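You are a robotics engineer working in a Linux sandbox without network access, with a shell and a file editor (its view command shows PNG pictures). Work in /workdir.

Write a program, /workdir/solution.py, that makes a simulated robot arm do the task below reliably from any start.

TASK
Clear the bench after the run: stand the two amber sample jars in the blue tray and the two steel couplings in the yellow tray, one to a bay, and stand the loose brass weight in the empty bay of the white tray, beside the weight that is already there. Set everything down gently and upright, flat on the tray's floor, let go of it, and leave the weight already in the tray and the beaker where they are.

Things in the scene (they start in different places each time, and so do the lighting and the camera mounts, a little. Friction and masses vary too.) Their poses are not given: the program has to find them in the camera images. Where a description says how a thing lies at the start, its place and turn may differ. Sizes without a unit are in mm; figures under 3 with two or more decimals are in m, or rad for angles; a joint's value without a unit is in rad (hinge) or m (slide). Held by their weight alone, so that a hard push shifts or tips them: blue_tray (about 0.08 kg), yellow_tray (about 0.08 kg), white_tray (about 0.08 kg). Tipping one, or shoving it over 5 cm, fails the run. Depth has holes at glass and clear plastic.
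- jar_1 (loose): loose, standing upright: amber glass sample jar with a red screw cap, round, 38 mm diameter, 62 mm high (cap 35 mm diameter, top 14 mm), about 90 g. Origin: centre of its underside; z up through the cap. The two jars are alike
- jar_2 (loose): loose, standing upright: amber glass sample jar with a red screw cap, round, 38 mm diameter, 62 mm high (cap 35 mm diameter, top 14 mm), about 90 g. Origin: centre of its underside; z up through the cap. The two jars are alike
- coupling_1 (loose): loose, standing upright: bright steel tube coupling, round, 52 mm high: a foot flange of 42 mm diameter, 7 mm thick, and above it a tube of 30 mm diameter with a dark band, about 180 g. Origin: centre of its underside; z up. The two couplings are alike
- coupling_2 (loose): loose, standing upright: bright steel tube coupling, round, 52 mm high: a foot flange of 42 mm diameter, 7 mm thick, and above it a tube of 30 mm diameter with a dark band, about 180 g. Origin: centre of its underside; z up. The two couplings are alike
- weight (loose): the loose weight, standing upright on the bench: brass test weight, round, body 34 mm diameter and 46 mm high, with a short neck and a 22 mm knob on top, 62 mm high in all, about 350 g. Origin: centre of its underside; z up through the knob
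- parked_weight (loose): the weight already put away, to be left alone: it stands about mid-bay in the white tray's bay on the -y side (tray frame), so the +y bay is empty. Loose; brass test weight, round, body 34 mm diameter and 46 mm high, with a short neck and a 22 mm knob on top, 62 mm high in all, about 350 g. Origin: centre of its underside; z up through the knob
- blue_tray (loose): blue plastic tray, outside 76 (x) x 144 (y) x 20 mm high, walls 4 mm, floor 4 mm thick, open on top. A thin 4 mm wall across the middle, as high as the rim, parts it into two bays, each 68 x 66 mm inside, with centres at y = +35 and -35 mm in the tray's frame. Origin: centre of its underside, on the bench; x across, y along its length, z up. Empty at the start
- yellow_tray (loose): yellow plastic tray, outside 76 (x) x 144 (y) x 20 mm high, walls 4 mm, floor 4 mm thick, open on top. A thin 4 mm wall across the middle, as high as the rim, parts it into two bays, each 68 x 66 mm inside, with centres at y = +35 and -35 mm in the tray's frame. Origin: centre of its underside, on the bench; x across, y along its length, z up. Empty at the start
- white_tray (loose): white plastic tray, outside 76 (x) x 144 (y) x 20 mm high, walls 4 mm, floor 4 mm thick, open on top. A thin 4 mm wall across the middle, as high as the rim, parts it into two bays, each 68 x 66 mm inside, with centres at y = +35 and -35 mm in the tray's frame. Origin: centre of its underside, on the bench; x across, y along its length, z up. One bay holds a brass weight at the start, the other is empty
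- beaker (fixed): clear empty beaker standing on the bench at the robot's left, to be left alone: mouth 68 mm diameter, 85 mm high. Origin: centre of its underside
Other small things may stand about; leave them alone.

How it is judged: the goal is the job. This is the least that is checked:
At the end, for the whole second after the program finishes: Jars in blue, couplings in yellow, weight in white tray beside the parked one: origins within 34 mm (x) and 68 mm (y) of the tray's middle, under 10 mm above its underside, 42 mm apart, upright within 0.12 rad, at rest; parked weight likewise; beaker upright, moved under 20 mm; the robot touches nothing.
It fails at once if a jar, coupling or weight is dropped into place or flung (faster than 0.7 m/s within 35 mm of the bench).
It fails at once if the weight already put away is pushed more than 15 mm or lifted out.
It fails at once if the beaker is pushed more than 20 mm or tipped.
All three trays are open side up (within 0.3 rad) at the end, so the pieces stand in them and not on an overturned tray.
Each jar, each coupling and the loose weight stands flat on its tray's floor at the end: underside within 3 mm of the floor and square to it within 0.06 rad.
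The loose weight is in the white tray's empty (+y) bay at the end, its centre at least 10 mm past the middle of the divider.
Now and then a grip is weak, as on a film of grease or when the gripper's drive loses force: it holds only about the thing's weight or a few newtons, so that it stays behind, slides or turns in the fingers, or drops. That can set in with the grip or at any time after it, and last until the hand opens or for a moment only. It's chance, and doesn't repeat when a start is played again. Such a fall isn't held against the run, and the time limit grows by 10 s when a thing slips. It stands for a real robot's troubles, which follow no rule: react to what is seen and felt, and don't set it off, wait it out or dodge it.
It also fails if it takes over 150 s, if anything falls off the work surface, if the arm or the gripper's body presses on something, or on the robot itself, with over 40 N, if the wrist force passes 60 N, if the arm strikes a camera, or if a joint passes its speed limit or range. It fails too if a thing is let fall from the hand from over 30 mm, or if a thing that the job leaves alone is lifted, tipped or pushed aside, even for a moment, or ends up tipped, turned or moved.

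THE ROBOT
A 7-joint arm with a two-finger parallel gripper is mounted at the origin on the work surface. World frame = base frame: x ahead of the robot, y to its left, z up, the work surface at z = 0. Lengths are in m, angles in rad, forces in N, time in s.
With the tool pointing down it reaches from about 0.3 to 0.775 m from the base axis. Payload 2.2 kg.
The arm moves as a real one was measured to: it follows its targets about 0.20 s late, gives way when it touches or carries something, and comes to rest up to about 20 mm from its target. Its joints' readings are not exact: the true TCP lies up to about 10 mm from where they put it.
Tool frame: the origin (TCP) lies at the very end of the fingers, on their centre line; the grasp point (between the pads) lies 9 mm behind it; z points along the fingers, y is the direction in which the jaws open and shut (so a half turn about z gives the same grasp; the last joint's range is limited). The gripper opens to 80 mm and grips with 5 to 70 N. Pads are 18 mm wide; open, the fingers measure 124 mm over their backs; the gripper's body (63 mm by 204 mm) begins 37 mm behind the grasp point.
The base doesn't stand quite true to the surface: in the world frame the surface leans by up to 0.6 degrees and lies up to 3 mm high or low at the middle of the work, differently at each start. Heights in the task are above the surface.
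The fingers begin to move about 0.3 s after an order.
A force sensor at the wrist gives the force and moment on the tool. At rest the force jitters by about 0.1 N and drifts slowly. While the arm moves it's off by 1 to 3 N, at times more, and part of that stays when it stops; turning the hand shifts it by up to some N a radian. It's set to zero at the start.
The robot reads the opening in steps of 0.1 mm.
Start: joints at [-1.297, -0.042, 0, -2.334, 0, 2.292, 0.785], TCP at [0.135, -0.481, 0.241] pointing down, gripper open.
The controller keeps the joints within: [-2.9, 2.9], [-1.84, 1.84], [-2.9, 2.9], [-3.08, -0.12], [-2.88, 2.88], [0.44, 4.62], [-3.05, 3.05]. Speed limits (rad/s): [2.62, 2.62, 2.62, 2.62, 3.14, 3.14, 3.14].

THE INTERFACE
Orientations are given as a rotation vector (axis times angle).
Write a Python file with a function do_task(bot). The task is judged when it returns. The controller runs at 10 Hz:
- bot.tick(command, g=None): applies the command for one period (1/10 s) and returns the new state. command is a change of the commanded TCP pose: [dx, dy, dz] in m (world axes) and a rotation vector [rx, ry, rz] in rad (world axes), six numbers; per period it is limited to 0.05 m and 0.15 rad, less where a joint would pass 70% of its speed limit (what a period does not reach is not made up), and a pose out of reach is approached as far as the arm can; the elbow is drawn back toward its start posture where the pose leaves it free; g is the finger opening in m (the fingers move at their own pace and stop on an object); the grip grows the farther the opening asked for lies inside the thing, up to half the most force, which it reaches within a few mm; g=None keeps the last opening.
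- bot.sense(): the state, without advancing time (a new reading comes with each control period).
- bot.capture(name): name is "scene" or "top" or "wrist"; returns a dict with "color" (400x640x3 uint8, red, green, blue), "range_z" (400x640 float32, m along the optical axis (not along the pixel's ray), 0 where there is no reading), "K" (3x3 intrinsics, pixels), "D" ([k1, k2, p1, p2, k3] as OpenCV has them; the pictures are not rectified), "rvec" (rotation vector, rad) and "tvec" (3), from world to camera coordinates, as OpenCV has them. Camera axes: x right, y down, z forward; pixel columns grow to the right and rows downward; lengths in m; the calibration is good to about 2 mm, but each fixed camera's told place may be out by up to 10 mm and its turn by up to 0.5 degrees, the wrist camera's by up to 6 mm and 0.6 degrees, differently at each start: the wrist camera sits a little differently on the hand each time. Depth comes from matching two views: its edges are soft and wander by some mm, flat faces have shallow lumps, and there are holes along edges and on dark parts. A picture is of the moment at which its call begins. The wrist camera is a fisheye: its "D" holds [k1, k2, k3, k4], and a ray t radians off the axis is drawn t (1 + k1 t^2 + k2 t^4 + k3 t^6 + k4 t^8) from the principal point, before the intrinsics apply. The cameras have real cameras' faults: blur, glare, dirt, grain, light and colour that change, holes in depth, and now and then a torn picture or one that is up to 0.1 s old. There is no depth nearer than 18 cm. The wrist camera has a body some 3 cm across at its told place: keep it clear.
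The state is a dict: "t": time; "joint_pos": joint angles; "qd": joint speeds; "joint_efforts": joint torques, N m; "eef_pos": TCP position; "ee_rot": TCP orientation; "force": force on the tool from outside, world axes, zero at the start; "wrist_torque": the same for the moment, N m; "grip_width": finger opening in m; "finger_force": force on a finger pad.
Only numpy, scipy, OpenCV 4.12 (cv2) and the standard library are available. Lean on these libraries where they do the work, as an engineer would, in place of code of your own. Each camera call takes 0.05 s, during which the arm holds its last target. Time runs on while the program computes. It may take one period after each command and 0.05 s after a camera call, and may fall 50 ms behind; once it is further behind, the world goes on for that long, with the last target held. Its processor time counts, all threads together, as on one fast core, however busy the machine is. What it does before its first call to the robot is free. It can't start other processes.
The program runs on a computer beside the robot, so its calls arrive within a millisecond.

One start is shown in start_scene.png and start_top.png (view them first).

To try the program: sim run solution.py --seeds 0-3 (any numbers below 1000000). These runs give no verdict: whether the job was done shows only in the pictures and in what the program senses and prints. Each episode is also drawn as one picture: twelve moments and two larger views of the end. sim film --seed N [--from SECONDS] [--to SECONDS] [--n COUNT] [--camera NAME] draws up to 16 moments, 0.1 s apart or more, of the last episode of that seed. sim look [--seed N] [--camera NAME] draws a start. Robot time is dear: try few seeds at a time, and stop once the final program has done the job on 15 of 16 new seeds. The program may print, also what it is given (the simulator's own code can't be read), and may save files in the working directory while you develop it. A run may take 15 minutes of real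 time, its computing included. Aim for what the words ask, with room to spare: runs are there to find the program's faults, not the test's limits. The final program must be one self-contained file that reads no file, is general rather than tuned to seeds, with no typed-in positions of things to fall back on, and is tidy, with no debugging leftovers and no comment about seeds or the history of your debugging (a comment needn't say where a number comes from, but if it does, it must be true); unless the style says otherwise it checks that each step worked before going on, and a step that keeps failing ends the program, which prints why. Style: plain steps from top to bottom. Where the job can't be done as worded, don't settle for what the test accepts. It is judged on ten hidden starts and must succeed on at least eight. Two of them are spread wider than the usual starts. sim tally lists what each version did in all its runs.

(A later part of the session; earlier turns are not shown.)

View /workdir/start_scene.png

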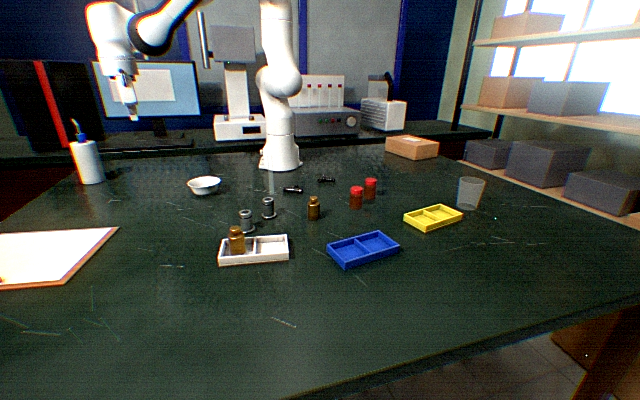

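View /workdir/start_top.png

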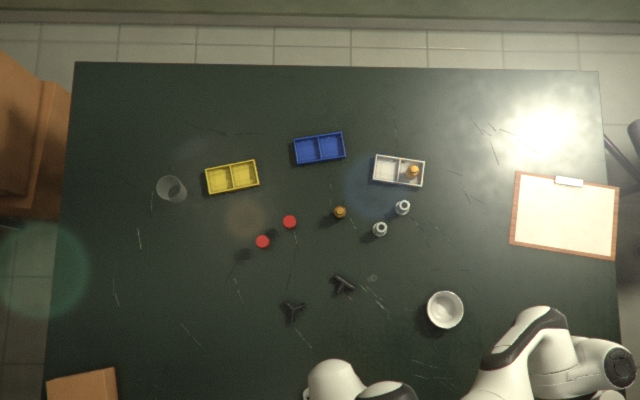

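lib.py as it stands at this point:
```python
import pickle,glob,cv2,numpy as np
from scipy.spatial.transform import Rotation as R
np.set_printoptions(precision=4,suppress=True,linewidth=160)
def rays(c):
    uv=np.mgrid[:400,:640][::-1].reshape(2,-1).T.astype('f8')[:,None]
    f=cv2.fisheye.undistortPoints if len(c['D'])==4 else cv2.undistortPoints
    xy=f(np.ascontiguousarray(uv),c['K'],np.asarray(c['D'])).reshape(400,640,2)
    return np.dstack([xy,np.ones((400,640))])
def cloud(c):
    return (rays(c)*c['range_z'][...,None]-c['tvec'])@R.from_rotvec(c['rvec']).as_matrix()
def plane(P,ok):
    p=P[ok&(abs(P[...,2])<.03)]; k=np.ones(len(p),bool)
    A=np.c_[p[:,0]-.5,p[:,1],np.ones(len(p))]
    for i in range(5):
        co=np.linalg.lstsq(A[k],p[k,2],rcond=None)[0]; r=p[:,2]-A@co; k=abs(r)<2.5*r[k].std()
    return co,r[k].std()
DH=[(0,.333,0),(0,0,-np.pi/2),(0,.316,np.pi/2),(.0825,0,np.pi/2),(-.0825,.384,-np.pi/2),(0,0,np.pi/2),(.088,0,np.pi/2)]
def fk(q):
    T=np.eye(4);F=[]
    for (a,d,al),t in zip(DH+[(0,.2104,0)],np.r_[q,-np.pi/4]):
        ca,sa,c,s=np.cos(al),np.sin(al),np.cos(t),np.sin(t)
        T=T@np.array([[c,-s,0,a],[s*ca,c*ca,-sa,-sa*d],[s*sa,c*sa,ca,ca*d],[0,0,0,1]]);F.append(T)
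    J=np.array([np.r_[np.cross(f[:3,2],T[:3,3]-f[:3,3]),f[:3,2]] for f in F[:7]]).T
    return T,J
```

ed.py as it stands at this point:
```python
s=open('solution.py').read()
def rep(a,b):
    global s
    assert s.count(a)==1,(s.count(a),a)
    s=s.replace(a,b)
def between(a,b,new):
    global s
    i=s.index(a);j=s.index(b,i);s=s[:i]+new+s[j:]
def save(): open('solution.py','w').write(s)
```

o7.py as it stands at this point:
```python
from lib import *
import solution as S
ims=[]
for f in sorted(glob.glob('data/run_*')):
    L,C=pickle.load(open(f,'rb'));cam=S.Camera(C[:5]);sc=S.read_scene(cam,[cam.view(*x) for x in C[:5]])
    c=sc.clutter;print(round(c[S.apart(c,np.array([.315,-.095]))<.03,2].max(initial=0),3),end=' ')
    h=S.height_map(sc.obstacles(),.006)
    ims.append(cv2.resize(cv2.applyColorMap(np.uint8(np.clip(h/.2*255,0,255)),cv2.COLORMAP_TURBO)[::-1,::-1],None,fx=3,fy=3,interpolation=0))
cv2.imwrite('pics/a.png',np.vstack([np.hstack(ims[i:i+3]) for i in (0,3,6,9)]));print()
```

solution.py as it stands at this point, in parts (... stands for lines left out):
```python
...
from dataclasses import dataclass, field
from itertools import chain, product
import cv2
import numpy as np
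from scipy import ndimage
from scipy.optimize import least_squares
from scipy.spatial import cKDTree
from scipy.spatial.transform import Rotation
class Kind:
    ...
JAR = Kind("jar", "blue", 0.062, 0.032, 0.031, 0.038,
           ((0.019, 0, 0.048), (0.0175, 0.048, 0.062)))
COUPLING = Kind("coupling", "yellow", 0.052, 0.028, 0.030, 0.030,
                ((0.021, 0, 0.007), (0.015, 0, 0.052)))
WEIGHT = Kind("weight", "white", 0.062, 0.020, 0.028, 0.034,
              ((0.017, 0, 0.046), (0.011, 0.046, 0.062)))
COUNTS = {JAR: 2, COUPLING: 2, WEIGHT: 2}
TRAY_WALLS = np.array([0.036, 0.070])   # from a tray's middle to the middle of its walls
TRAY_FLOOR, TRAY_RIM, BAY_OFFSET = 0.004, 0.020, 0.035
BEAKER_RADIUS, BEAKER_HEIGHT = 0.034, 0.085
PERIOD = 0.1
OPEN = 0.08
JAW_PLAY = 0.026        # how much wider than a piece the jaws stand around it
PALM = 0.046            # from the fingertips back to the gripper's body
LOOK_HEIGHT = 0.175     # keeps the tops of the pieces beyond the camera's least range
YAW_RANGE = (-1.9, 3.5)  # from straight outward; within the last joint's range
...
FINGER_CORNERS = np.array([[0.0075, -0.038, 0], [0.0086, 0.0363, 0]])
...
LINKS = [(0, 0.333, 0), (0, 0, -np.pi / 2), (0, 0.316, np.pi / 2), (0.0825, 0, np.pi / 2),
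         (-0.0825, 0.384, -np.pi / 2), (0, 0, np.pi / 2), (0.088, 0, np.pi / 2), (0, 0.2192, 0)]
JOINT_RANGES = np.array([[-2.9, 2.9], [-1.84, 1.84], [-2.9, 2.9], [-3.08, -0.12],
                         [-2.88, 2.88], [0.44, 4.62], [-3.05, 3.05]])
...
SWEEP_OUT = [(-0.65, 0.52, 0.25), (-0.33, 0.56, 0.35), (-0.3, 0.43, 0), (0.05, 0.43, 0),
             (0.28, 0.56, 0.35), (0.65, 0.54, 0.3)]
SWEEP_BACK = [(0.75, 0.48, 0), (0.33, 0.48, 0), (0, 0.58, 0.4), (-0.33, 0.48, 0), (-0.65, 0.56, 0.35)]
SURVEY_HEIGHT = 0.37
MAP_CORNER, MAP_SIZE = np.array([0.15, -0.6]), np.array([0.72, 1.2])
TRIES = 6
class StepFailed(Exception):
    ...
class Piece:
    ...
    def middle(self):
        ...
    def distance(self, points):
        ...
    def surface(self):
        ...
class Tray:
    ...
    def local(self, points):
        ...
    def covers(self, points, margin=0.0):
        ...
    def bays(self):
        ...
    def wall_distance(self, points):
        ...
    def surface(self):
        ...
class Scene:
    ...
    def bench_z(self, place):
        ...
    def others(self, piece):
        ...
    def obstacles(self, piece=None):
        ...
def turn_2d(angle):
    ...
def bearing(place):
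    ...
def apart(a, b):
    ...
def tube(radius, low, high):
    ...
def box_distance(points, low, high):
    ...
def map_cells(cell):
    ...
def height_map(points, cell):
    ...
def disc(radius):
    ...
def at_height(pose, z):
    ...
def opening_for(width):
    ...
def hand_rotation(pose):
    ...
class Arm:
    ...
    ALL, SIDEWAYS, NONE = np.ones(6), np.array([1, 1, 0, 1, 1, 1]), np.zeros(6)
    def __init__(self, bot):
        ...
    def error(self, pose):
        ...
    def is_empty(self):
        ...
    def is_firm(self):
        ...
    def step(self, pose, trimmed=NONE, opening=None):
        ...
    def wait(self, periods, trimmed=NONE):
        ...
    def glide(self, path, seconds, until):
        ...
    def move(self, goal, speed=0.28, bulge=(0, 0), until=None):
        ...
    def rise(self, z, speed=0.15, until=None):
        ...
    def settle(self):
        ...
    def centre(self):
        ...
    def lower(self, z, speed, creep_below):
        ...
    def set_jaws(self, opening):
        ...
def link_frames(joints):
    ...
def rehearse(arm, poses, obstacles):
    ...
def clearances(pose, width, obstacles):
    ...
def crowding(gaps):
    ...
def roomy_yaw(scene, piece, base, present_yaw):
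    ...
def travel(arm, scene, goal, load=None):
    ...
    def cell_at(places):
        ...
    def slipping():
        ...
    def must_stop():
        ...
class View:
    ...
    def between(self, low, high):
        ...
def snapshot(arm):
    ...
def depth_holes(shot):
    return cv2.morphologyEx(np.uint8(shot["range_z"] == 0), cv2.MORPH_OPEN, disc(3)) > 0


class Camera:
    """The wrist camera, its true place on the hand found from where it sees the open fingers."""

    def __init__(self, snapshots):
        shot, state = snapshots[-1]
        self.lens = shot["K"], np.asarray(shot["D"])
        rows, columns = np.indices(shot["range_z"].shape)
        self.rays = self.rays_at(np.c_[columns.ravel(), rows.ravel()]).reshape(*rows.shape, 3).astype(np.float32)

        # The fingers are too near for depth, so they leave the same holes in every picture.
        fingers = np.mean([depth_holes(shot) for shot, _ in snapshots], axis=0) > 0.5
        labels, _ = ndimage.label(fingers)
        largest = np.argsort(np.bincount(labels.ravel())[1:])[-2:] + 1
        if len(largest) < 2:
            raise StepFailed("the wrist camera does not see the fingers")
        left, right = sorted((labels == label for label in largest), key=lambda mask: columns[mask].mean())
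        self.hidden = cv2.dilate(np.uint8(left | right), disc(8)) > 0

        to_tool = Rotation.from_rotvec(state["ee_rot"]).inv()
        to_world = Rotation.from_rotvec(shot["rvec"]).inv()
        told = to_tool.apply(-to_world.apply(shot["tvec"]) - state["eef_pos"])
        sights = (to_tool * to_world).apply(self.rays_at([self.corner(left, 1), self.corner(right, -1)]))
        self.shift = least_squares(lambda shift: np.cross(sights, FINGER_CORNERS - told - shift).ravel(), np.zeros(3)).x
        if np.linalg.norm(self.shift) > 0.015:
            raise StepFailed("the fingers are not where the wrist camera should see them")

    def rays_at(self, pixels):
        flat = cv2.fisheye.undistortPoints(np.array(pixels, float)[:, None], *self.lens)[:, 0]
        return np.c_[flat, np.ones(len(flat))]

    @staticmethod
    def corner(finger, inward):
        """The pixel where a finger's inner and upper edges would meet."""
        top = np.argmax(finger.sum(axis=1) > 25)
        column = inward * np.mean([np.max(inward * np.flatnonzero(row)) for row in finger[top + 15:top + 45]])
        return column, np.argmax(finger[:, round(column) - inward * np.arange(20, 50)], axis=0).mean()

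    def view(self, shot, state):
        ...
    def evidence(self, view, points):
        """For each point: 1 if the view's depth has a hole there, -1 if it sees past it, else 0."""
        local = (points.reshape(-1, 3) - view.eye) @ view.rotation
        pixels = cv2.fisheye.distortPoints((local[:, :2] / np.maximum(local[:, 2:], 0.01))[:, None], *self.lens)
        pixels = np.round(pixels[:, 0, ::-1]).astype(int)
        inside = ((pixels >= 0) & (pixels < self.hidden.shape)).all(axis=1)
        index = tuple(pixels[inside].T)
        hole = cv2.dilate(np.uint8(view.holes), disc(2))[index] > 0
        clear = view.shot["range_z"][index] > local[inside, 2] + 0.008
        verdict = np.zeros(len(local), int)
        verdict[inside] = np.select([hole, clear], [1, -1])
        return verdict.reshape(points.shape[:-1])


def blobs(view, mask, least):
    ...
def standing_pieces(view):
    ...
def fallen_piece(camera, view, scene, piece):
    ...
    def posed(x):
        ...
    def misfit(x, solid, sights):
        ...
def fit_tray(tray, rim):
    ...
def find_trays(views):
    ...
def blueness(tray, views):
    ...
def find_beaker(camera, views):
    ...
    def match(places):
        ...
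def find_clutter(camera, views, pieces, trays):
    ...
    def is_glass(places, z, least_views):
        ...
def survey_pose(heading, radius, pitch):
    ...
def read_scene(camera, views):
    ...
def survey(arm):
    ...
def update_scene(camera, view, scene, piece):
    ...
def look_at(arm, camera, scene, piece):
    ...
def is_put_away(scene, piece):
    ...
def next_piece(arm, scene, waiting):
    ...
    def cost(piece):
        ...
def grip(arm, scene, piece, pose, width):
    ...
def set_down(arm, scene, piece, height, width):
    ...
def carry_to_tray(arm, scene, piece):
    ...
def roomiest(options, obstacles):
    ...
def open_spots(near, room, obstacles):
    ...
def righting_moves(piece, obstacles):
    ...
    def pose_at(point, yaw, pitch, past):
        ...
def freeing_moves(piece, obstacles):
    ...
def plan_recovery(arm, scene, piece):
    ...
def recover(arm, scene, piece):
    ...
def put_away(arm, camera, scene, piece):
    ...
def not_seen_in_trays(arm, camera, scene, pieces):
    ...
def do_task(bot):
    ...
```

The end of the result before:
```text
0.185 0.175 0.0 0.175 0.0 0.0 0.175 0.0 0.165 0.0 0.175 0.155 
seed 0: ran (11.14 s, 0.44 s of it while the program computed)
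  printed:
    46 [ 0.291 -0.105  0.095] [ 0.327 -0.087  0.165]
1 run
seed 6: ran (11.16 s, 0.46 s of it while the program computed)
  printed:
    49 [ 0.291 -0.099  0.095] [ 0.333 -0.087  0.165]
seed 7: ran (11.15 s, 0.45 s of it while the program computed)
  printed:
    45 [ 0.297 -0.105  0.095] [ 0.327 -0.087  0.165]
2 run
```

```bash
cd /workdir; md5sum solution.py; sim run solution.py --seeds 100-103 | tee o1.txt; sim run solution.py --seeds 104-107 | tee o2.txt
cat > ends.py <<'E'
import sys,re,cv2,numpy as np
F=re.findall(r'/workdir/pics/\S+png',''.join(open(f).read() for f in sys.argv[1:]))
I=[cv2.resize(cv2.imread(f)[675:],None,fx=.8,fy=.8,interpolation=cv2.INTER_AREA) for f in F]
cv2.imwrite('pics/a.png',np.vstack([np.hstack(I[i:i+2]) for i in range(0,len(I),2)]))
E
python3 ends.py o1.txt o2.txt
```

View /workdir/pics/a.png

```text
e7953cfab064fd24e68dbc8f45b95479  solution.py
seed 100: ran (82.26 s, 0.51 s of it while the program computed)
  peaks (forces smoothed over 0.04 s; joint_speed as a share of its limit): {'wrist_N': 5.03, 'joint_speed': 0.41}
  printed:
    A jar stands in the blue tray, 4 mm from the middle of its bay.
    A coupling stands in the yellow tray, 1 mm from the middle of its bay.
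    A jar stands in the blue tray, 2 mm from the middle of its bay.
    A coupling stands in the yellow tray, 4 mm from the middle of its bay.
    A weight stands in the white tray, 2 mm from the middle of its bay.
    The bench is cleared.
seed 101: ran (80.69 s, 0.54 s of it while the program computed)
  peaks (forces smoothed over 0.04 s; joint_speed as a share of its limit): {'wrist_N': 5.4, 'joint_speed': 0.48}
  printed:
    A coupling stands in the yellow tray, 6 mm from the middle of its bay.
    A jar stands in the blue tray, 3 mm from the middle of its bay.
    A jar stands in the blue tray, 1 mm from the middle of its bay.
    A coupling stands in the yellow tray, 2 mm from the middle of its bay.
    A weight stands in the white tray, 4 mm from the middle of its bay.
    The bench is cleared.
seed 102: ran (84.44 s, 0.49 s of it while the program computed)
  peaks (forces smoothed over 0.04 s; joint_speed as a share of its limit): {'wrist_N': 4.97, 'joint_speed': 0.42}
  printed:
    A weight stands in the white tray, 1 mm from the middle of its bay.
    A jar stands in the blue tray, 3 mm from the middle of its bay.
    A jar stands in the blue tray, 1 mm from the middle of its bay.
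    A coupling stands in the yellow tray, 0 mm from the middle of its bay.
    A coupling stands in the yellow tray, 3 mm from the middle of its bay.
    The bench is cleared.
seed 103: ran (80.38 s, 0.53 s of it while the program computed)
  peaks (forces smoothed over 0.04 s; joint_speed as a share of its limit): {'wrist_N': 4.71, 'joint_speed': 0.44}
  printed:
    A jar stands in the blue tray, 3 mm from the middle of its bay.
    A coupling stands in the yellow tray, 3 mm from the middle of its bay.
    A coupling stands in the yellow tray, 2 mm from the middle of its bay.
    A weight stands in the white tray, 3 mm from the middle of its bay.
    A jar stands in the blue tray, 2 mm from the middle of its bay.
    The bench is cleared.
seed 100 drawn, picture: /workdir/pics/film_33_100.png
seed 101 drawn, picture: /workdir/pics/film_33_101.png
seed 102 drawn, picture: /workdir/pics/film_33_102.png
seed 103 drawn, picture: /workdir/pics/film_33_103.png
4 run
seed 104: ran (86.75 s, 0.5 s of it while the program computed)
  peaks (forces smoothed over 0.04 s; joint_speed as a share of its limit): {'wrist_N': 4.64, 'joint_speed': 0.51}
  printed:
    A jar stands in the blue tray, 1 mm from the middle of its bay.
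    A coupling stands in the yellow tray, 2 mm from the middle of its bay.
    A weight stands in the white tray, 1 mm from the middle of its bay.
    A jar stands in the blue tray, 6 mm from the middle of its bay.
    A coupling stands in the yellow tray, 2 mm from the middle of its bay.
    The bench is cleared.
seed 105: ran (79.16 s, 0.51 s of it while the program computed)
  peaks (forces smoothed over 0.04 s; joint_speed as a share of its limit): {'wrist_N': 5.12, 'joint_speed': 0.39}
  printed:
    A jar stands in the blue tray, 2 mm from the middle of its bay.
    A weight stands in the white tray, 2 mm from the middle of its bay.
    A jar stands in the blue tray, 1 mm from the middle of its bay.
    A coupling stands in the yellow tray, 2 mm from the middle of its bay.
    A coupling stands in the yellow tray, 3 mm from the middle of its bay.
    The bench is cleared.
seed 106: ran (81.54 s, 0.49 s of it while the program computed)
  peaks (forces smoothed over 0.04 s; joint_speed as a share of its limit): {'wrist_N': 4.47, 'joint_speed': 0.55}
  printed:
    A jar stands in the blue tray, 5 mm from the middle of its bay.
    A weight stands in the white tray, 5 mm from the middle of its bay.
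    A coupling stands in the yellow tray, 2 mm from the middle of its bay.
    A jar stands in the blue tray, 2 mm from the middle of its bay.
    A coupling stands in the yellow tray, 2 mm from the middle of its bay.
    The bench is cleared.
seed 107: ran (91.52 s, 0.52 s of it while the program computed)
  peaks (forces smoothed over 0.04 s; joint_speed as a share of its limit): {'wrist_N': 4.72, 'joint_speed': 0.38}
  printed:
    A weight stands in the white tray, 2 mm from the middle of its bay.
    A coupling stands in the yellow tray, 3 mm from the middle of its bay.
    The grip on a coupling failed on the way.
    A coupling stands in the yellow tray, 3 mm from the middle of its bay.
    A jar stands in the blue tray, 2 mm from the middle of its bay.
    A jar stands in the blue tray, 3 mm from the middle of its bay.
    The bench is cleared.
seed 104 drawn, picture: /workdir/pics/film_37_104.png
seed 105 drawn, picture: /workdir/pics/film_37_105.png
seed 106 drawn, picture: /workdir/pics/film_37_106.png
seed 107 drawn, picture: /workdir/pics/film_37_107.png
4 run
```

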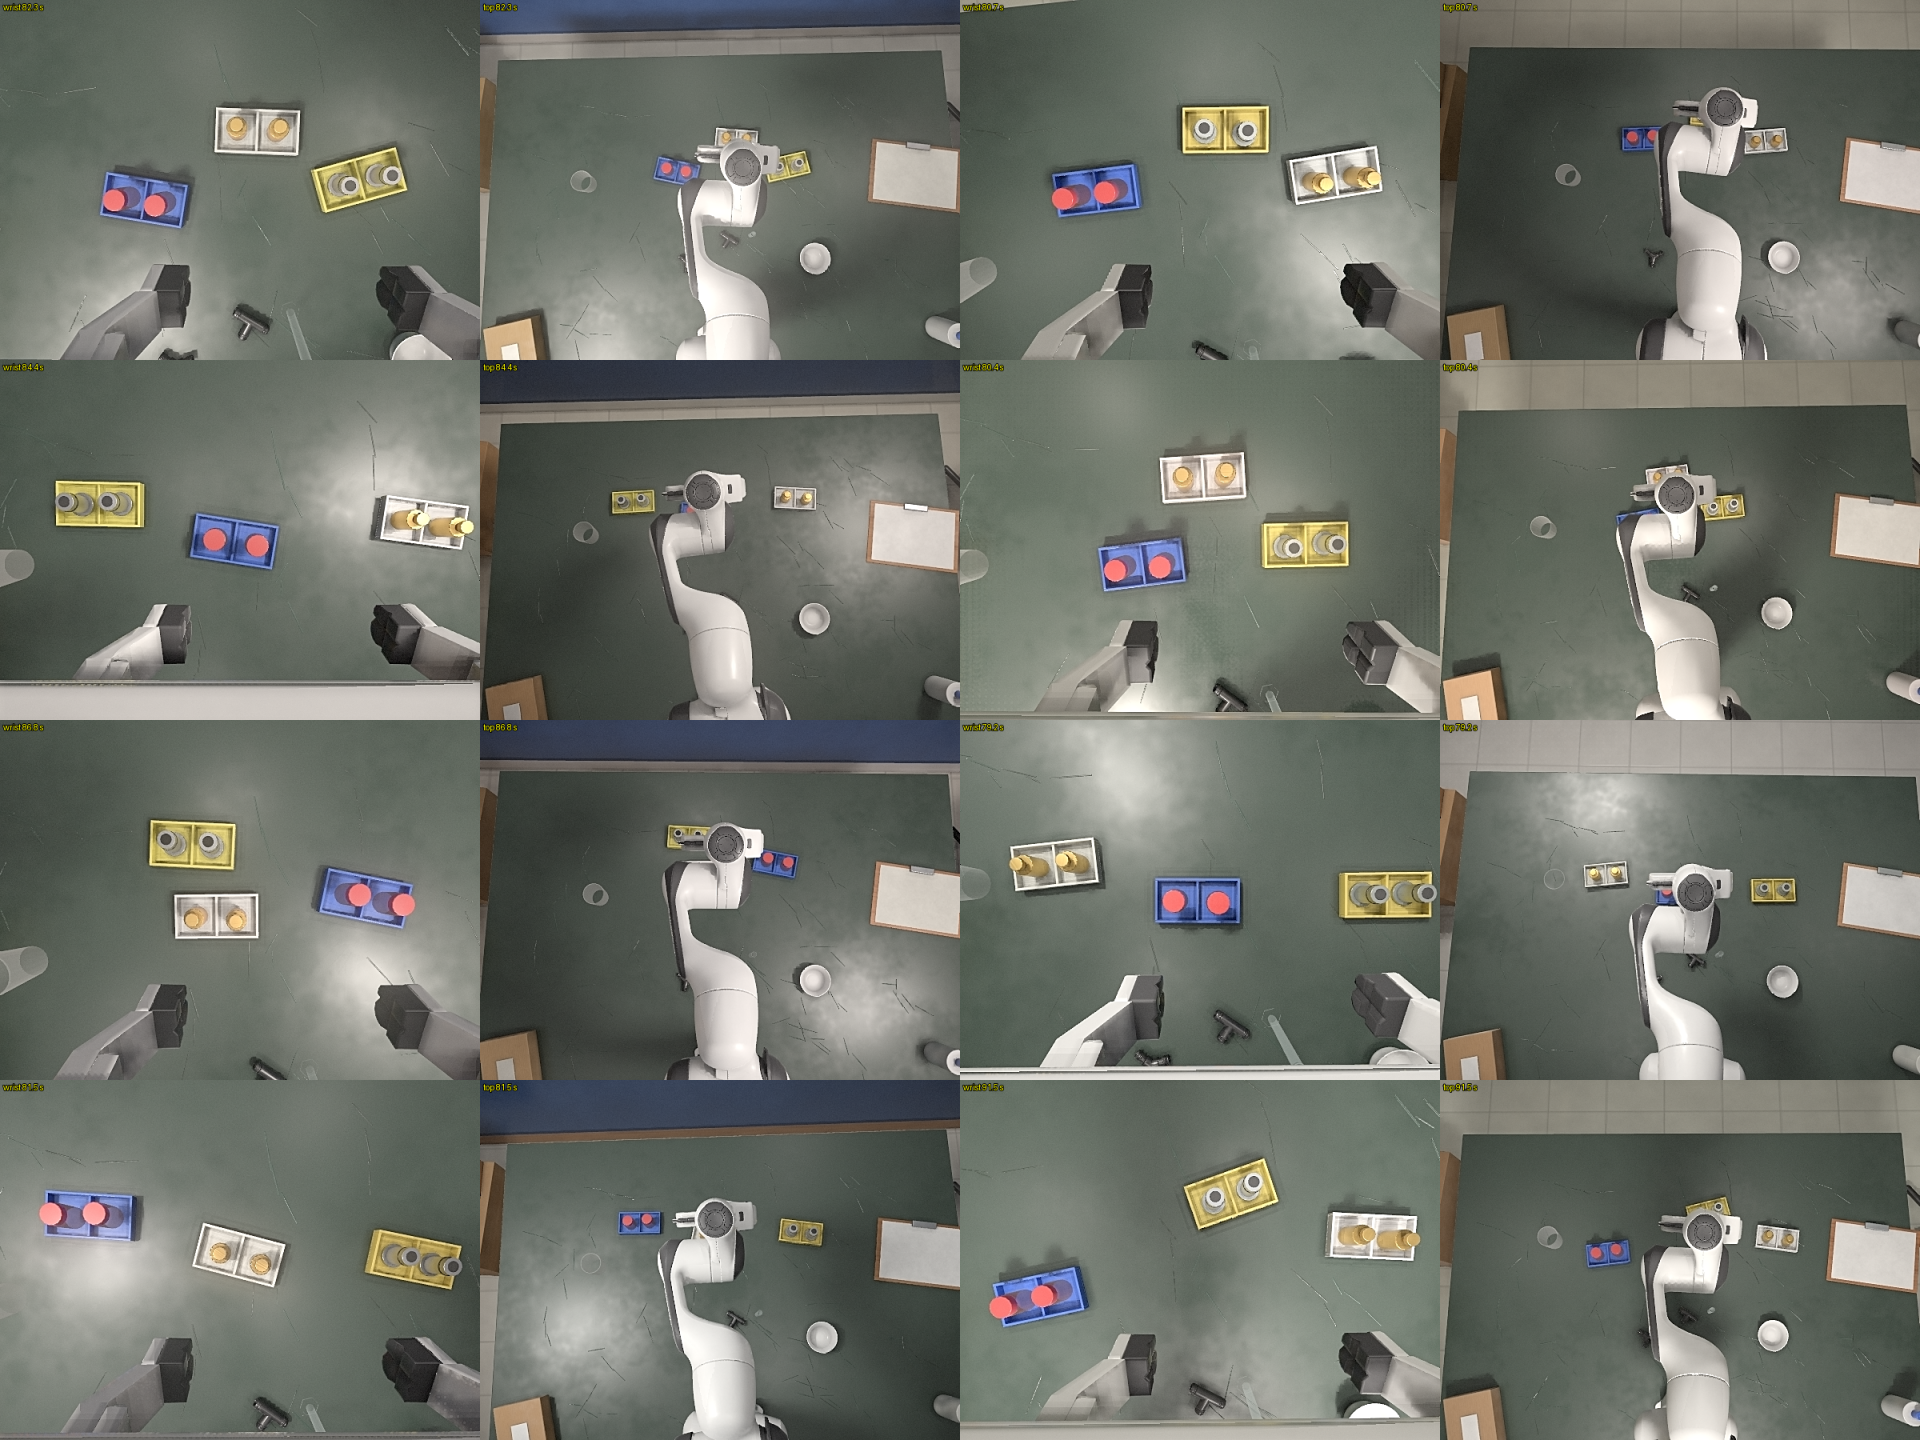

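```bash
cd /workdir; cat > o8.py <<'E'
from lib import *
import solution as S
for f in sorted(glob.glob('data/run_*'))[::3]:
    L,C=pickle.load(open(f,'rb'));a=S.Camera(C[:5]).shift
    for c,s in C[:5]: c['range_z'][-22:]=0
    try: print(a,S.Camera(C[:5]).shift)
    except Exception as e: print(a,repr(e))
E
python3 o8.py; python3 - <<'E'
from ed import *
between('        # The fingers are too near','        to_tool =','''        # The hand is too near for depth, so it leaves the same holes at the foot of every picture.
        labels, _ = ndimage.label(np.mean([depth_holes(shot) for shot, _ in snapshots], axis=0) > 0.5)
        hand = np.isin(labels, labels[-1]) & (labels > 0)
        self.hidden = cv2.dilate(np.uint8(hand), disc(8)) > 0

''')
rep('''        sights = (to_tool * to_world)''','''        on_left = columns < self.pixels_of((to_tool * to_world).inv().apply([-told]))[0, 1]
        left, right = hand & on_left, hand & ~on_left
        if min(left.sum(), right.sum()) < 2000:
            raise StepFailed("the wrist camera does not see the fingers")
        sights = (to_tool * to_world)''')
rep('''    @staticmethod
''','''    def pixels_of(self, local):
        """(row, column) of points given in the camera's frame."""
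        pixels = cv2.fisheye.distortPoints((local[:, :2] / np.maximum(local[:, 2:], 0.01))[:, None], *self.lens)
        return np.round(pixels[:, 0, ::-1]).astype(int)

    @staticmethod
''')
rep('''        pixels = cv2.fisheye.distortPoints((local[:, :2] / np.maximum(local[:, 2:], 0.01))[:, None], *self.lens)
        pixels = np.round(pixels[:, 0, ::-1]).astype(int)
''','''        pixels = self.pixels_of(local)
''')
save()
E
python3 o8.py && python3 o7.py && md5sum solution.py && sim run solution.py --seeds 200-203 | tee o1.txt | grep -v drawn
```

```text
[-0.0014  0.0004  0.0032] StepFailed('the wrist camera does not see the fingers')
[-0.0009  0.0005  0.0024] StepFailed('the wrist camera does not see the fingers')
[-0.0019  0.0005 -0.004 ] StepFailed('the wrist camera does not see the fingers')
[-0.0006 -0.0011  0.0046] StepFailed('the wrist camera does not see the fingers')
[-0.0014  0.0004  0.0032] [-0.0014  0.0004  0.0032]
[-0.0009  0.0005  0.0024] [-0.0009  0.0005  0.0024]
[-0.0019  0.0005 -0.004 ] [-0.0019  0.0005 -0.004 ]
[-0.0006 -0.0011  0.0046] [-0.0006 -0.0011  0.0046]
0.185 0.175 0.0 0.175 0.0 0.0 0.175 0.0 0.165 0.0 0.175 0.155 
ae1c3b32c7cc93d3328a16d168589888  solution.py
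seed 200: ran (92.89 s, 0.49 s of it while the program computed)
  peaks (forces smoothed over 0.04 s; joint_speed as a share of its limit): {'wrist_N': 6.62, 'joint_speed': 0.37}
  printed:
    A weight stands in the white tray, 6 mm from the middle of its bay.
    A coupling stands in the yellow tray, 2 mm from the middle of its bay.
    A jar stands in the blue tray, 2 mm from the middle of its bay.
    A coupling stands in the yellow tray, 4 mm from the middle of its bay.
    The grip on a jar failed on the way.
    A jar stands in the blue tray, 3 mm from the middle of its bay.
    The bench is cleared.
seed 201: ran (81.97 s, 0.52 s of it while the program computed)
  peaks (forces smoothed over 0.04 s; joint_speed as a share of its limit): {'wrist_N': 4.64, 'joint_speed': 0.4}
  printed:
    A jar stands in the blue tray, 5 mm from the middle of its bay.
    A weight stands in the white tray, 4 mm from the middle of its bay.
    A coupling stands in the yellow tray, 5 mm from the middle of its bay.
    A jar stands in the blue tray, 2 mm from the middle of its bay.
    A coupling stands in the yellow tray, 3 mm from the middle of its bay.
    The bench is cleared.
seed 202: ran (91.81 s, 0.51 s of it while the program computed)
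  peaks (forces smoothed over 0.04 s; joint_speed as a share of its limit): {'wrist_N': 4.51, 'joint_speed': 0.42}
  printed:
    The grip on a weight failed on the way.
    A weight stands in the white tray, 3 mm from the middle of its bay.
    A coupling stands in the yellow tray, 4 mm from the middle of its bay.
    A jar stands in the blue tray, 2 mm from the middle of its bay.
    A coupling stands in the yellow tray, 1 mm from the middle of its bay.
    A jar stands in the blue tray, 3 mm from the middle of its bay.
    The bench is cleared.
seed 203: ran (83.46 s, 0.51 s of it while the program computed)
  peaks (forces smoothed over 0.04 s; joint_speed as a share of its limit): {'wrist_N': 4.58, 'joint_speed': 0.48}
  printed:
    A weight stands in the white tray, 4 mm from the middle of its bay.
    A coupling stands in the yellow tray, 4 mm from the middle of its bay.
    A jar stands in the blue tray, 3 mm from the middle of its bay.
    A jar stands in the blue tray, 2 mm from the middle of its bay.
    A coupling stands in the yellow tray, 2 mm from the middle of its bay.
    The bench is cleared.
4 run
```

```bash
cd /workdir; sim run solution.py --seeds 204-207 | tee o2.txt | grep -v drawn; sim run solution.py --seeds 208-211 | tee o3.txt | grep -v drawn; python3 ends.py o1.txt o2.txt
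```

View /workdir/pics/a.png

```text
seed 204: ran (87.89 s, 0.44 s of it while the program computed)
  peaks (forces smoothed over 0.04 s; joint_speed as a share of its limit): {'wrist_N': 4.7, 'joint_speed': 0.44}
  printed:
    A jar stands in the blue tray, 3 mm from the middle of its bay.
    A coupling stands in the yellow tray, 3 mm from the middle of its bay.
    A weight stands in the white tray, 3 mm from the middle of its bay.
    A coupling stands in the yellow tray, 1 mm from the middle of its bay.
    A jar stands in the blue tray, 4 mm from the middle of its bay.
    The bench is cleared.
seed 205: ran (89.11 s, 0.46 s of it while the program computed)
  peaks (forces smoothed over 0.04 s; joint_speed as a share of its limit): {'wrist_N': 5.53, 'joint_speed': 0.53}
  printed:
    A coupling stands in the yellow tray, 2 mm from the middle of its bay.
    A weight stands in the white tray, 3 mm from the middle of its bay.
    A jar stands in the blue tray, 3 mm from the middle of its bay.
    A coupling stands in the yellow tray, 2 mm from the middle of its bay.
    A jar stands in the blue tray, 3 mm from the middle of its bay.
    The bench is cleared.
seed 206: ran (82.13 s, 0.48 s of it while the program computed)
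  peaks (forces smoothed over 0.04 s; joint_speed as a share of its limit): {'wrist_N': 5.82, 'joint_speed': 0.48}
  printed:
    A coupling stands in the yellow tray, 4 mm from the middle of its bay.
    A jar stands in the blue tray, 5 mm from the middle of its bay.
    A weight stands in the white tray, 6 mm from the middle of its bay.
    A jar stands in the blue tray, 2 mm from the middle of its bay.
    A coupling stands in the yellow tray, 2 mm from the middle of its bay.
    The bench is cleared.
seed 207: ran (82.54 s, 0.49 s of it while the program computed)
  peaks (forces smoothed over 0.04 s; joint_speed as a share of its limit): {'wrist_N': 4.71, 'joint_speed': 0.5}
  printed:
    A jar stands in the blue tray, 2 mm from the middle of its bay.
    A weight stands in the white tray, 2 mm from the middle of its bay.
    A coupling stands in the yellow tray, 4 mm from the middle of its bay.
    A jar stands in the blue tray, 1 mm from the middle of its bay.
    A coupling stands in the yellow tray, 2 mm from the middle of its bay.
    The bench is cleared.
4 run
seed 208: ran (83.93 s, 0.48 s of it while the program computed)
  peaks (forces smoothed over 0.04 s; joint_speed as a share of its limit): {'wrist_N': 4.55, 'joint_speed': 0.49}
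  printed:
    A coupling stands in the yellow tray, 6 mm from the middle of its bay.
    A weight stands in the white tray, 3 mm from the middle of its bay.
    A jar stands in the blue tray, 3 mm from the middle of its bay.
    A jar stands in the blue tray, 2 mm from the middle of its bay.
    A coupling stands in the yellow tray, 2 mm from the middle of its bay.
    The bench is cleared.
seed 209: ran (83.27 s, 0.52 s of it while the program computed)
  peaks (forces smoothed over 0.04 s; joint_speed as a share of its limit): {'wrist_N': 4.94, 'joint_speed': 0.41}
  printed:
    A coupling stands in the yellow tray, 1 mm from the middle of its bay.
    A jar stands in the blue tray, 2 mm from the middle of its bay.
    A coupling stands in the yellow tray, 2 mm from the middle of its bay.
    A weight stands in the white tray, 1 mm from the middle of its bay.
    A jar stands in the blue tray, 2 mm from the middle of its bay.
    The bench is cleared.
seed 210: ran (82.23 s, 0.57 s of it while the program computed)
  peaks (forces smoothed over 0.04 s; joint_speed as a share of its limit): {'wrist_N': 4.56, 'joint_speed': 0.44}
  printed:
    A jar stands in the blue tray, 4 mm from the middle of its bay.
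    A jar stands in the blue tray, 1 mm from the middle of its bay.
    A coupling stands in the yellow tray, 3 mm from the middle of its bay.
    A weight stands in the white tray, 2 mm from the middle of its bay.
    A coupling stands in the yellow tray, 2 mm from the middle of its bay.
    The bench is cleared.
seed 211: ran (87.76 s, 0.56 s of it while the program computed)
  peaks (forces smoothed over 0.04 s; joint_speed as a share of its limit): {'wrist_N': 5.51, 'joint_speed': 0.49}
  printed:
    A weight stands in the white tray, 3 mm from the middle of its bay.
    A coupling stands in the yellow tray, 5 mm from the middle of its bay.
    A jar stands in the blue tray, 1 mm from the middle of its bay.
    A jar stands in the blue tray, 1 mm from the middle of its bay.
    The grip on a coupling failed on the way.
    A coupling stands in the yellow tray, 3 mm from the middle of its bay.
    The bench is cleared.
4 run
```

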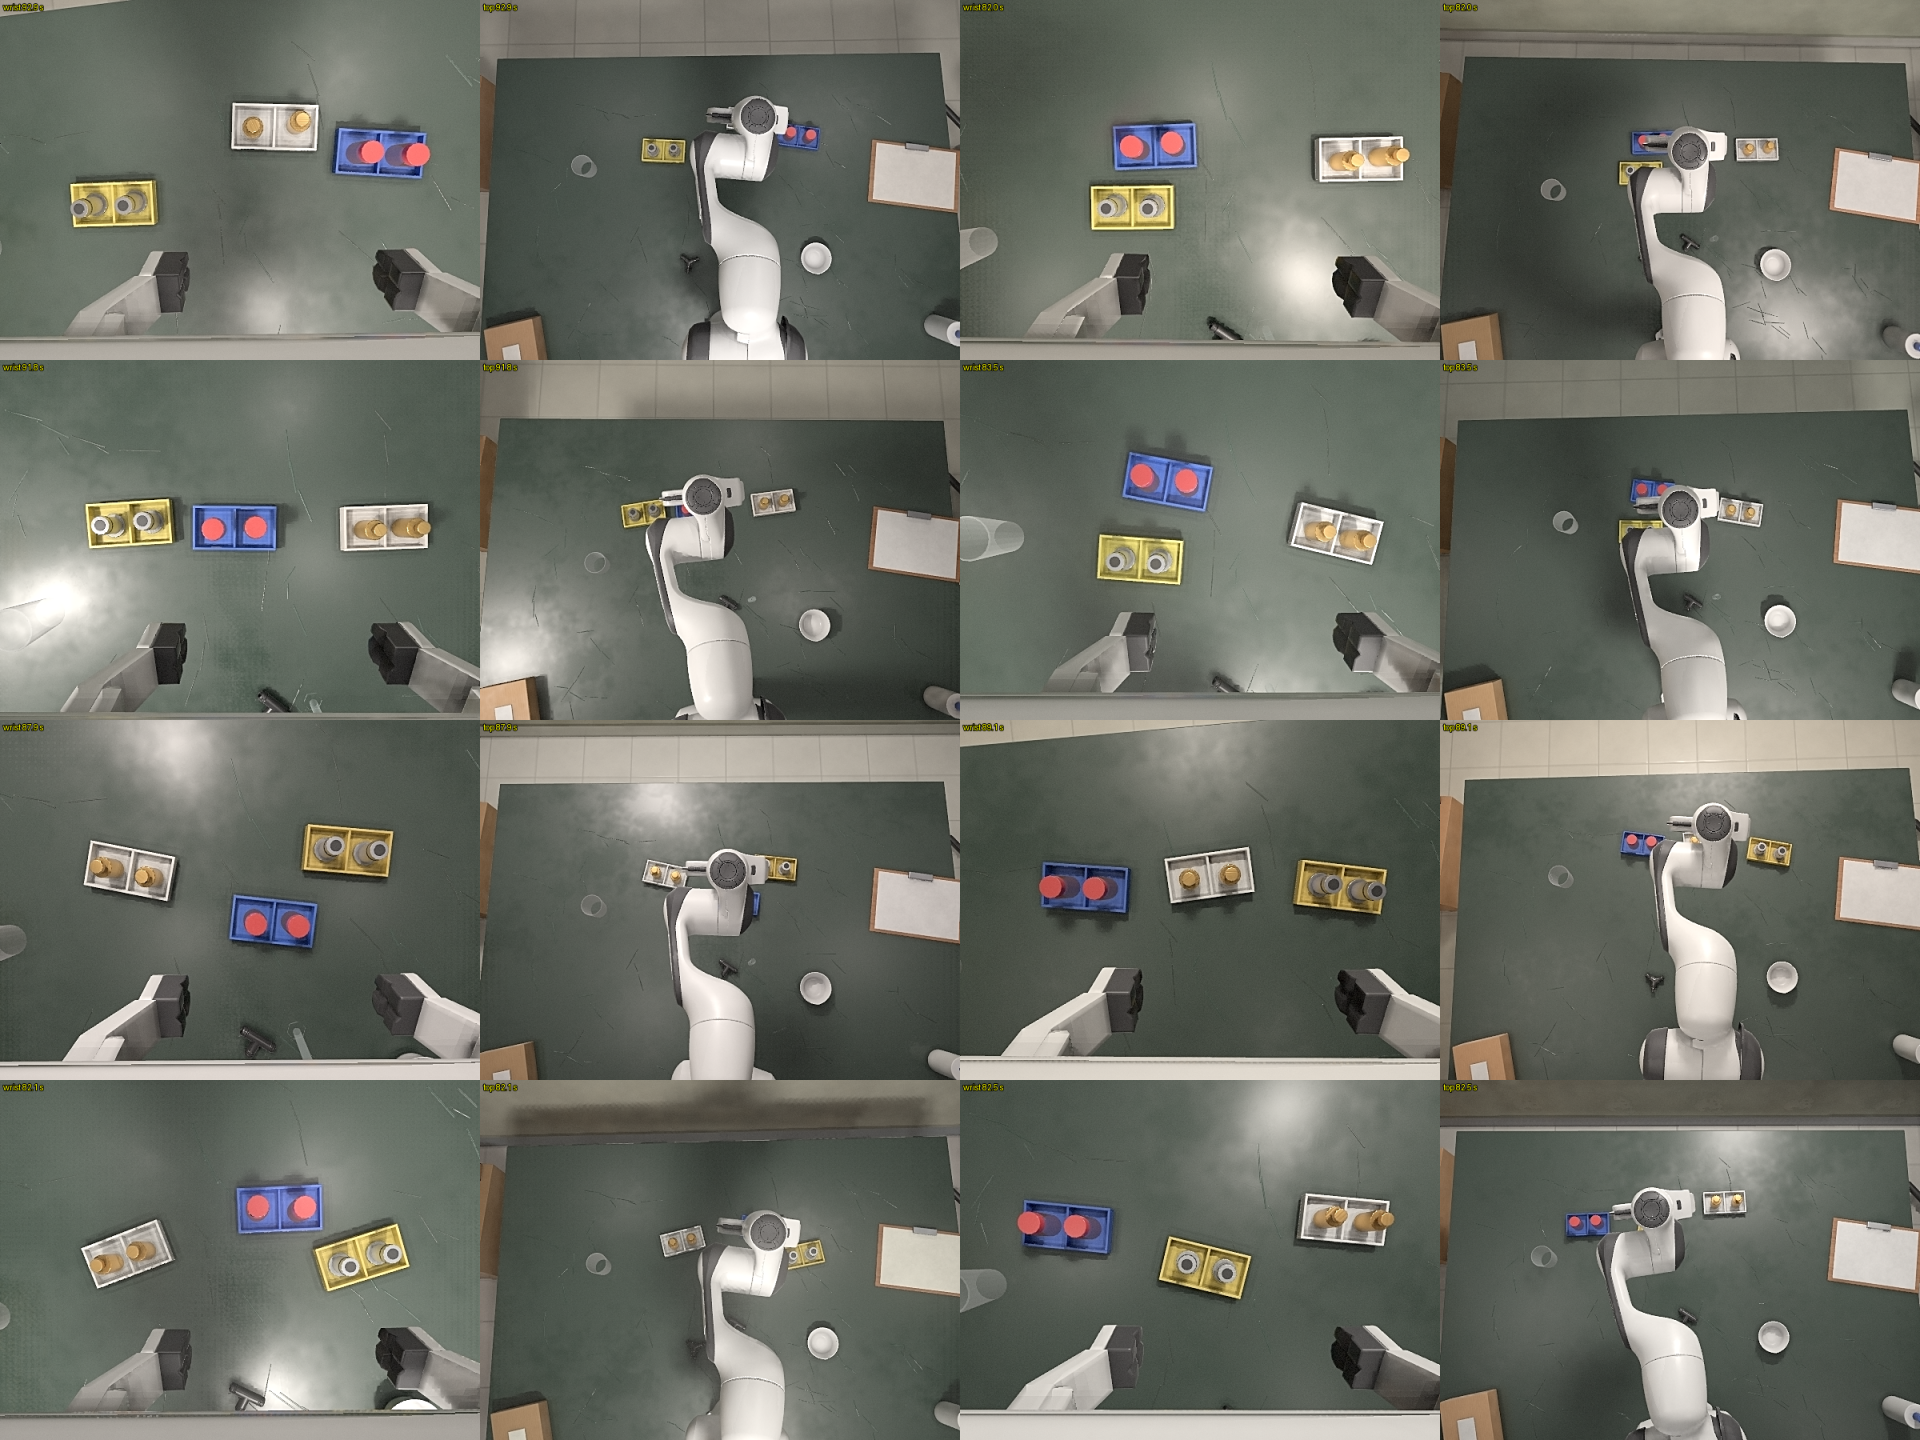

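```bash
cd /workdir; sim run solution.py --seeds 212-215 | tee o4.txt | grep -v drawn; python3 ends.py o3.txt o4.txt; md5sum solution.py; sim tally | tail -30; grep -n -i -E 'seed|open\(|pickle' solution.py; wc -l solution.py
```

View /workdir/pics/a.png

```text
seed 212: ran (81.07 s, 0.52 s of it while the program computed)
  peaks (forces smoothed over 0.04 s; joint_speed as a share of its limit): {'wrist_N': 4.75, 'joint_speed': 0.42}
  printed:
    A weight stands in the white tray, 5 mm from the middle of its bay.
    A coupling stands in the yellow tray, 4 mm from the middle of its bay.
    A jar stands in the blue tray, 1 mm from the middle of its bay.
    A jar stands in the blue tray, 2 mm from the middle of its bay.
    A coupling stands in the yellow tray, 2 mm from the middle of its bay.
    The bench is cleared.
seed 213: ran (77.07 s, 0.52 s of it while the program computed)
  peaks (forces smoothed over 0.04 s; joint_speed as a share of its limit): {'wrist_N': 5.16, 'joint_speed': 0.42}
  printed:
    A jar stands in the blue tray, 6 mm from the middle of its bay.
    A weight stands in the white tray, 4 mm from the middle of its bay.
    A jar stands in the blue tray, 3 mm from the middle of its bay.
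    A coupling stands in the yellow tray, 3 mm from the middle of its bay.
    A coupling stands in the yellow tray, 2 mm from the middle of its bay.
    The bench is cleared.
seed 214: ran (92.35 s, 0.55 s of it while the program computed)
  peaks (forces smoothed over 0.04 s; joint_speed as a share of its limit): {'wrist_N': 5.1, 'joint_speed': 0.48}
  printed:
    A coupling stands in the yellow tray, 3 mm from the middle of its bay.
    A coupling stands in the yellow tray, 1 mm from the middle of its bay.
    The grip on a jar failed on the way.
    A jar stands in the blue tray, 3 mm from the middle of its bay.
    A weight stands in the white tray, 2 mm from the middle of its bay.
    A jar stands in the blue tray, 2 mm from the middle of its bay.
    The bench is cleared.
seed 215: ran (85.7 s, 0.55 s of it while the program computed)
  peaks (forces smoothed over 0.04 s; joint_speed as a share of its limit): {'wrist_N': 4.89, 'joint_speed': 0.46}
  printed:
    A jar stands in the blue tray, 3 mm from the middle of its bay.
    A weight stands in the white tray, 3 mm from the middle of its bay.
    A coupling stands in the yellow tray, 3 mm from the middle of its bay.
    A coupling stands in the yellow tray, 5 mm from the middle of its bay.
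    A jar stands in the blue tray, 1 mm from the middle of its bay.
    The bench is cleared.
4 run
ae1c3b32c7cc93d3328a16d168589888  solution.py
version 1, probe.py: 2 runs, on seeds 0-1; peak wrist force 2 N, highest fall 0 mm, largest shift of a thing to be left alone 0 mm
version 2, probe2.py: 7 runs, on seeds 0-3,9-11; peak wrist force 2 N, highest fall 0 mm, largest shift of a thing to be left alone 0 mm
version 3, p3.py: 4 runs, on seeds 0-3; peak wrist force 12 N, highest fall 0 mm, largest shift of a thing to be left alone 0 mm
version 4, dev.py: 2 runs, on seeds 0-1; peak wrist force 5 N, highest fall 0 mm, largest shift of a thing to be left alone 0 mm
version 5, dev2.py: 2 runs, on seeds 3-4; peak wrist force 4 N, highest fall 2 mm, largest shift of a thing to be left alone 0 mm
version 6, dev2.py: 2 runs, on seeds 3-4; peak wrist force 6 N, highest fall 2 mm, largest shift of a thing to be left alone 0 mm
version 7, dev2.py: 1 runs, on seeds 3; peak wrist force 5 N, highest fall 3 mm, largest shift of a thing to be left alone 0 mm
version 8, dev.py: 4 runs, on seeds 5-8; peak wrist force 5 N, highest fall 0 mm, largest shift of a thing to be left alone 0 mm
version 9, dev.py: 2 runs, on seeds 10-11; peak wrist force 6 N, highest fall 0 mm, largest shift of a thing to be left alone 0 mm
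version 10, dev3.py: 3 runs, on seeds 0,6-7; peak wrist force 2 N, highest fall 0 mm, largest shift of a thing to be left alone 0 mm
version 11, solution.py: 8 runs, on seeds 100-107; peak wrist force 5 N, highest fall 0 mm, largest shift of a thing to be left alone 0 mm
version 12, solution.py as it stands: 16 runs, on seeds 200-215; peak wrist force 7 N, highest fall 0 mm, largest shift of a thing to be left alone 0 mm
978 solution.py
```

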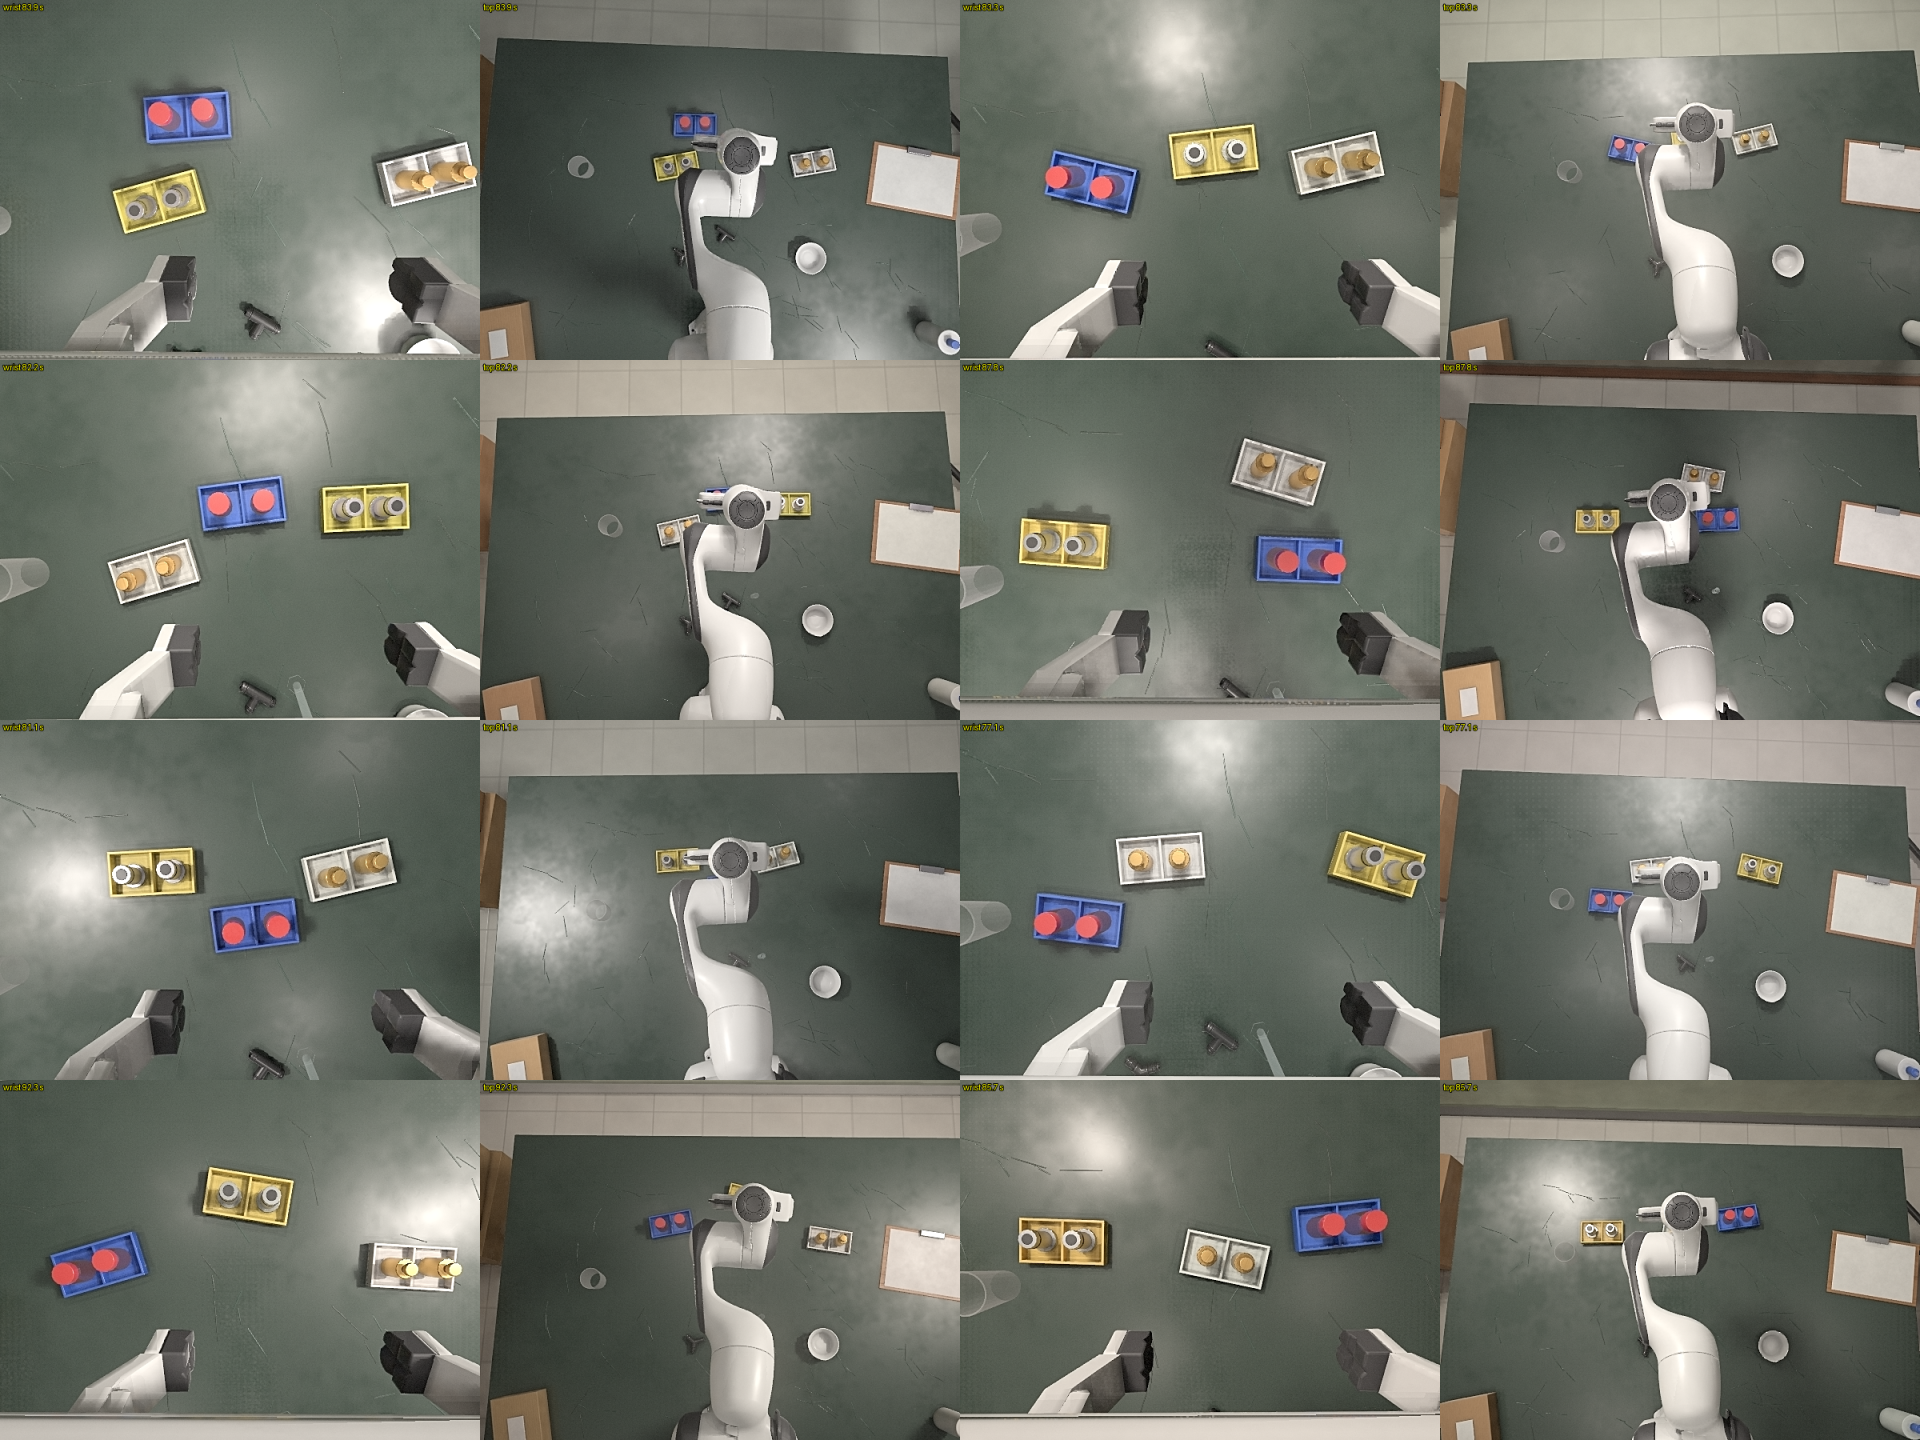

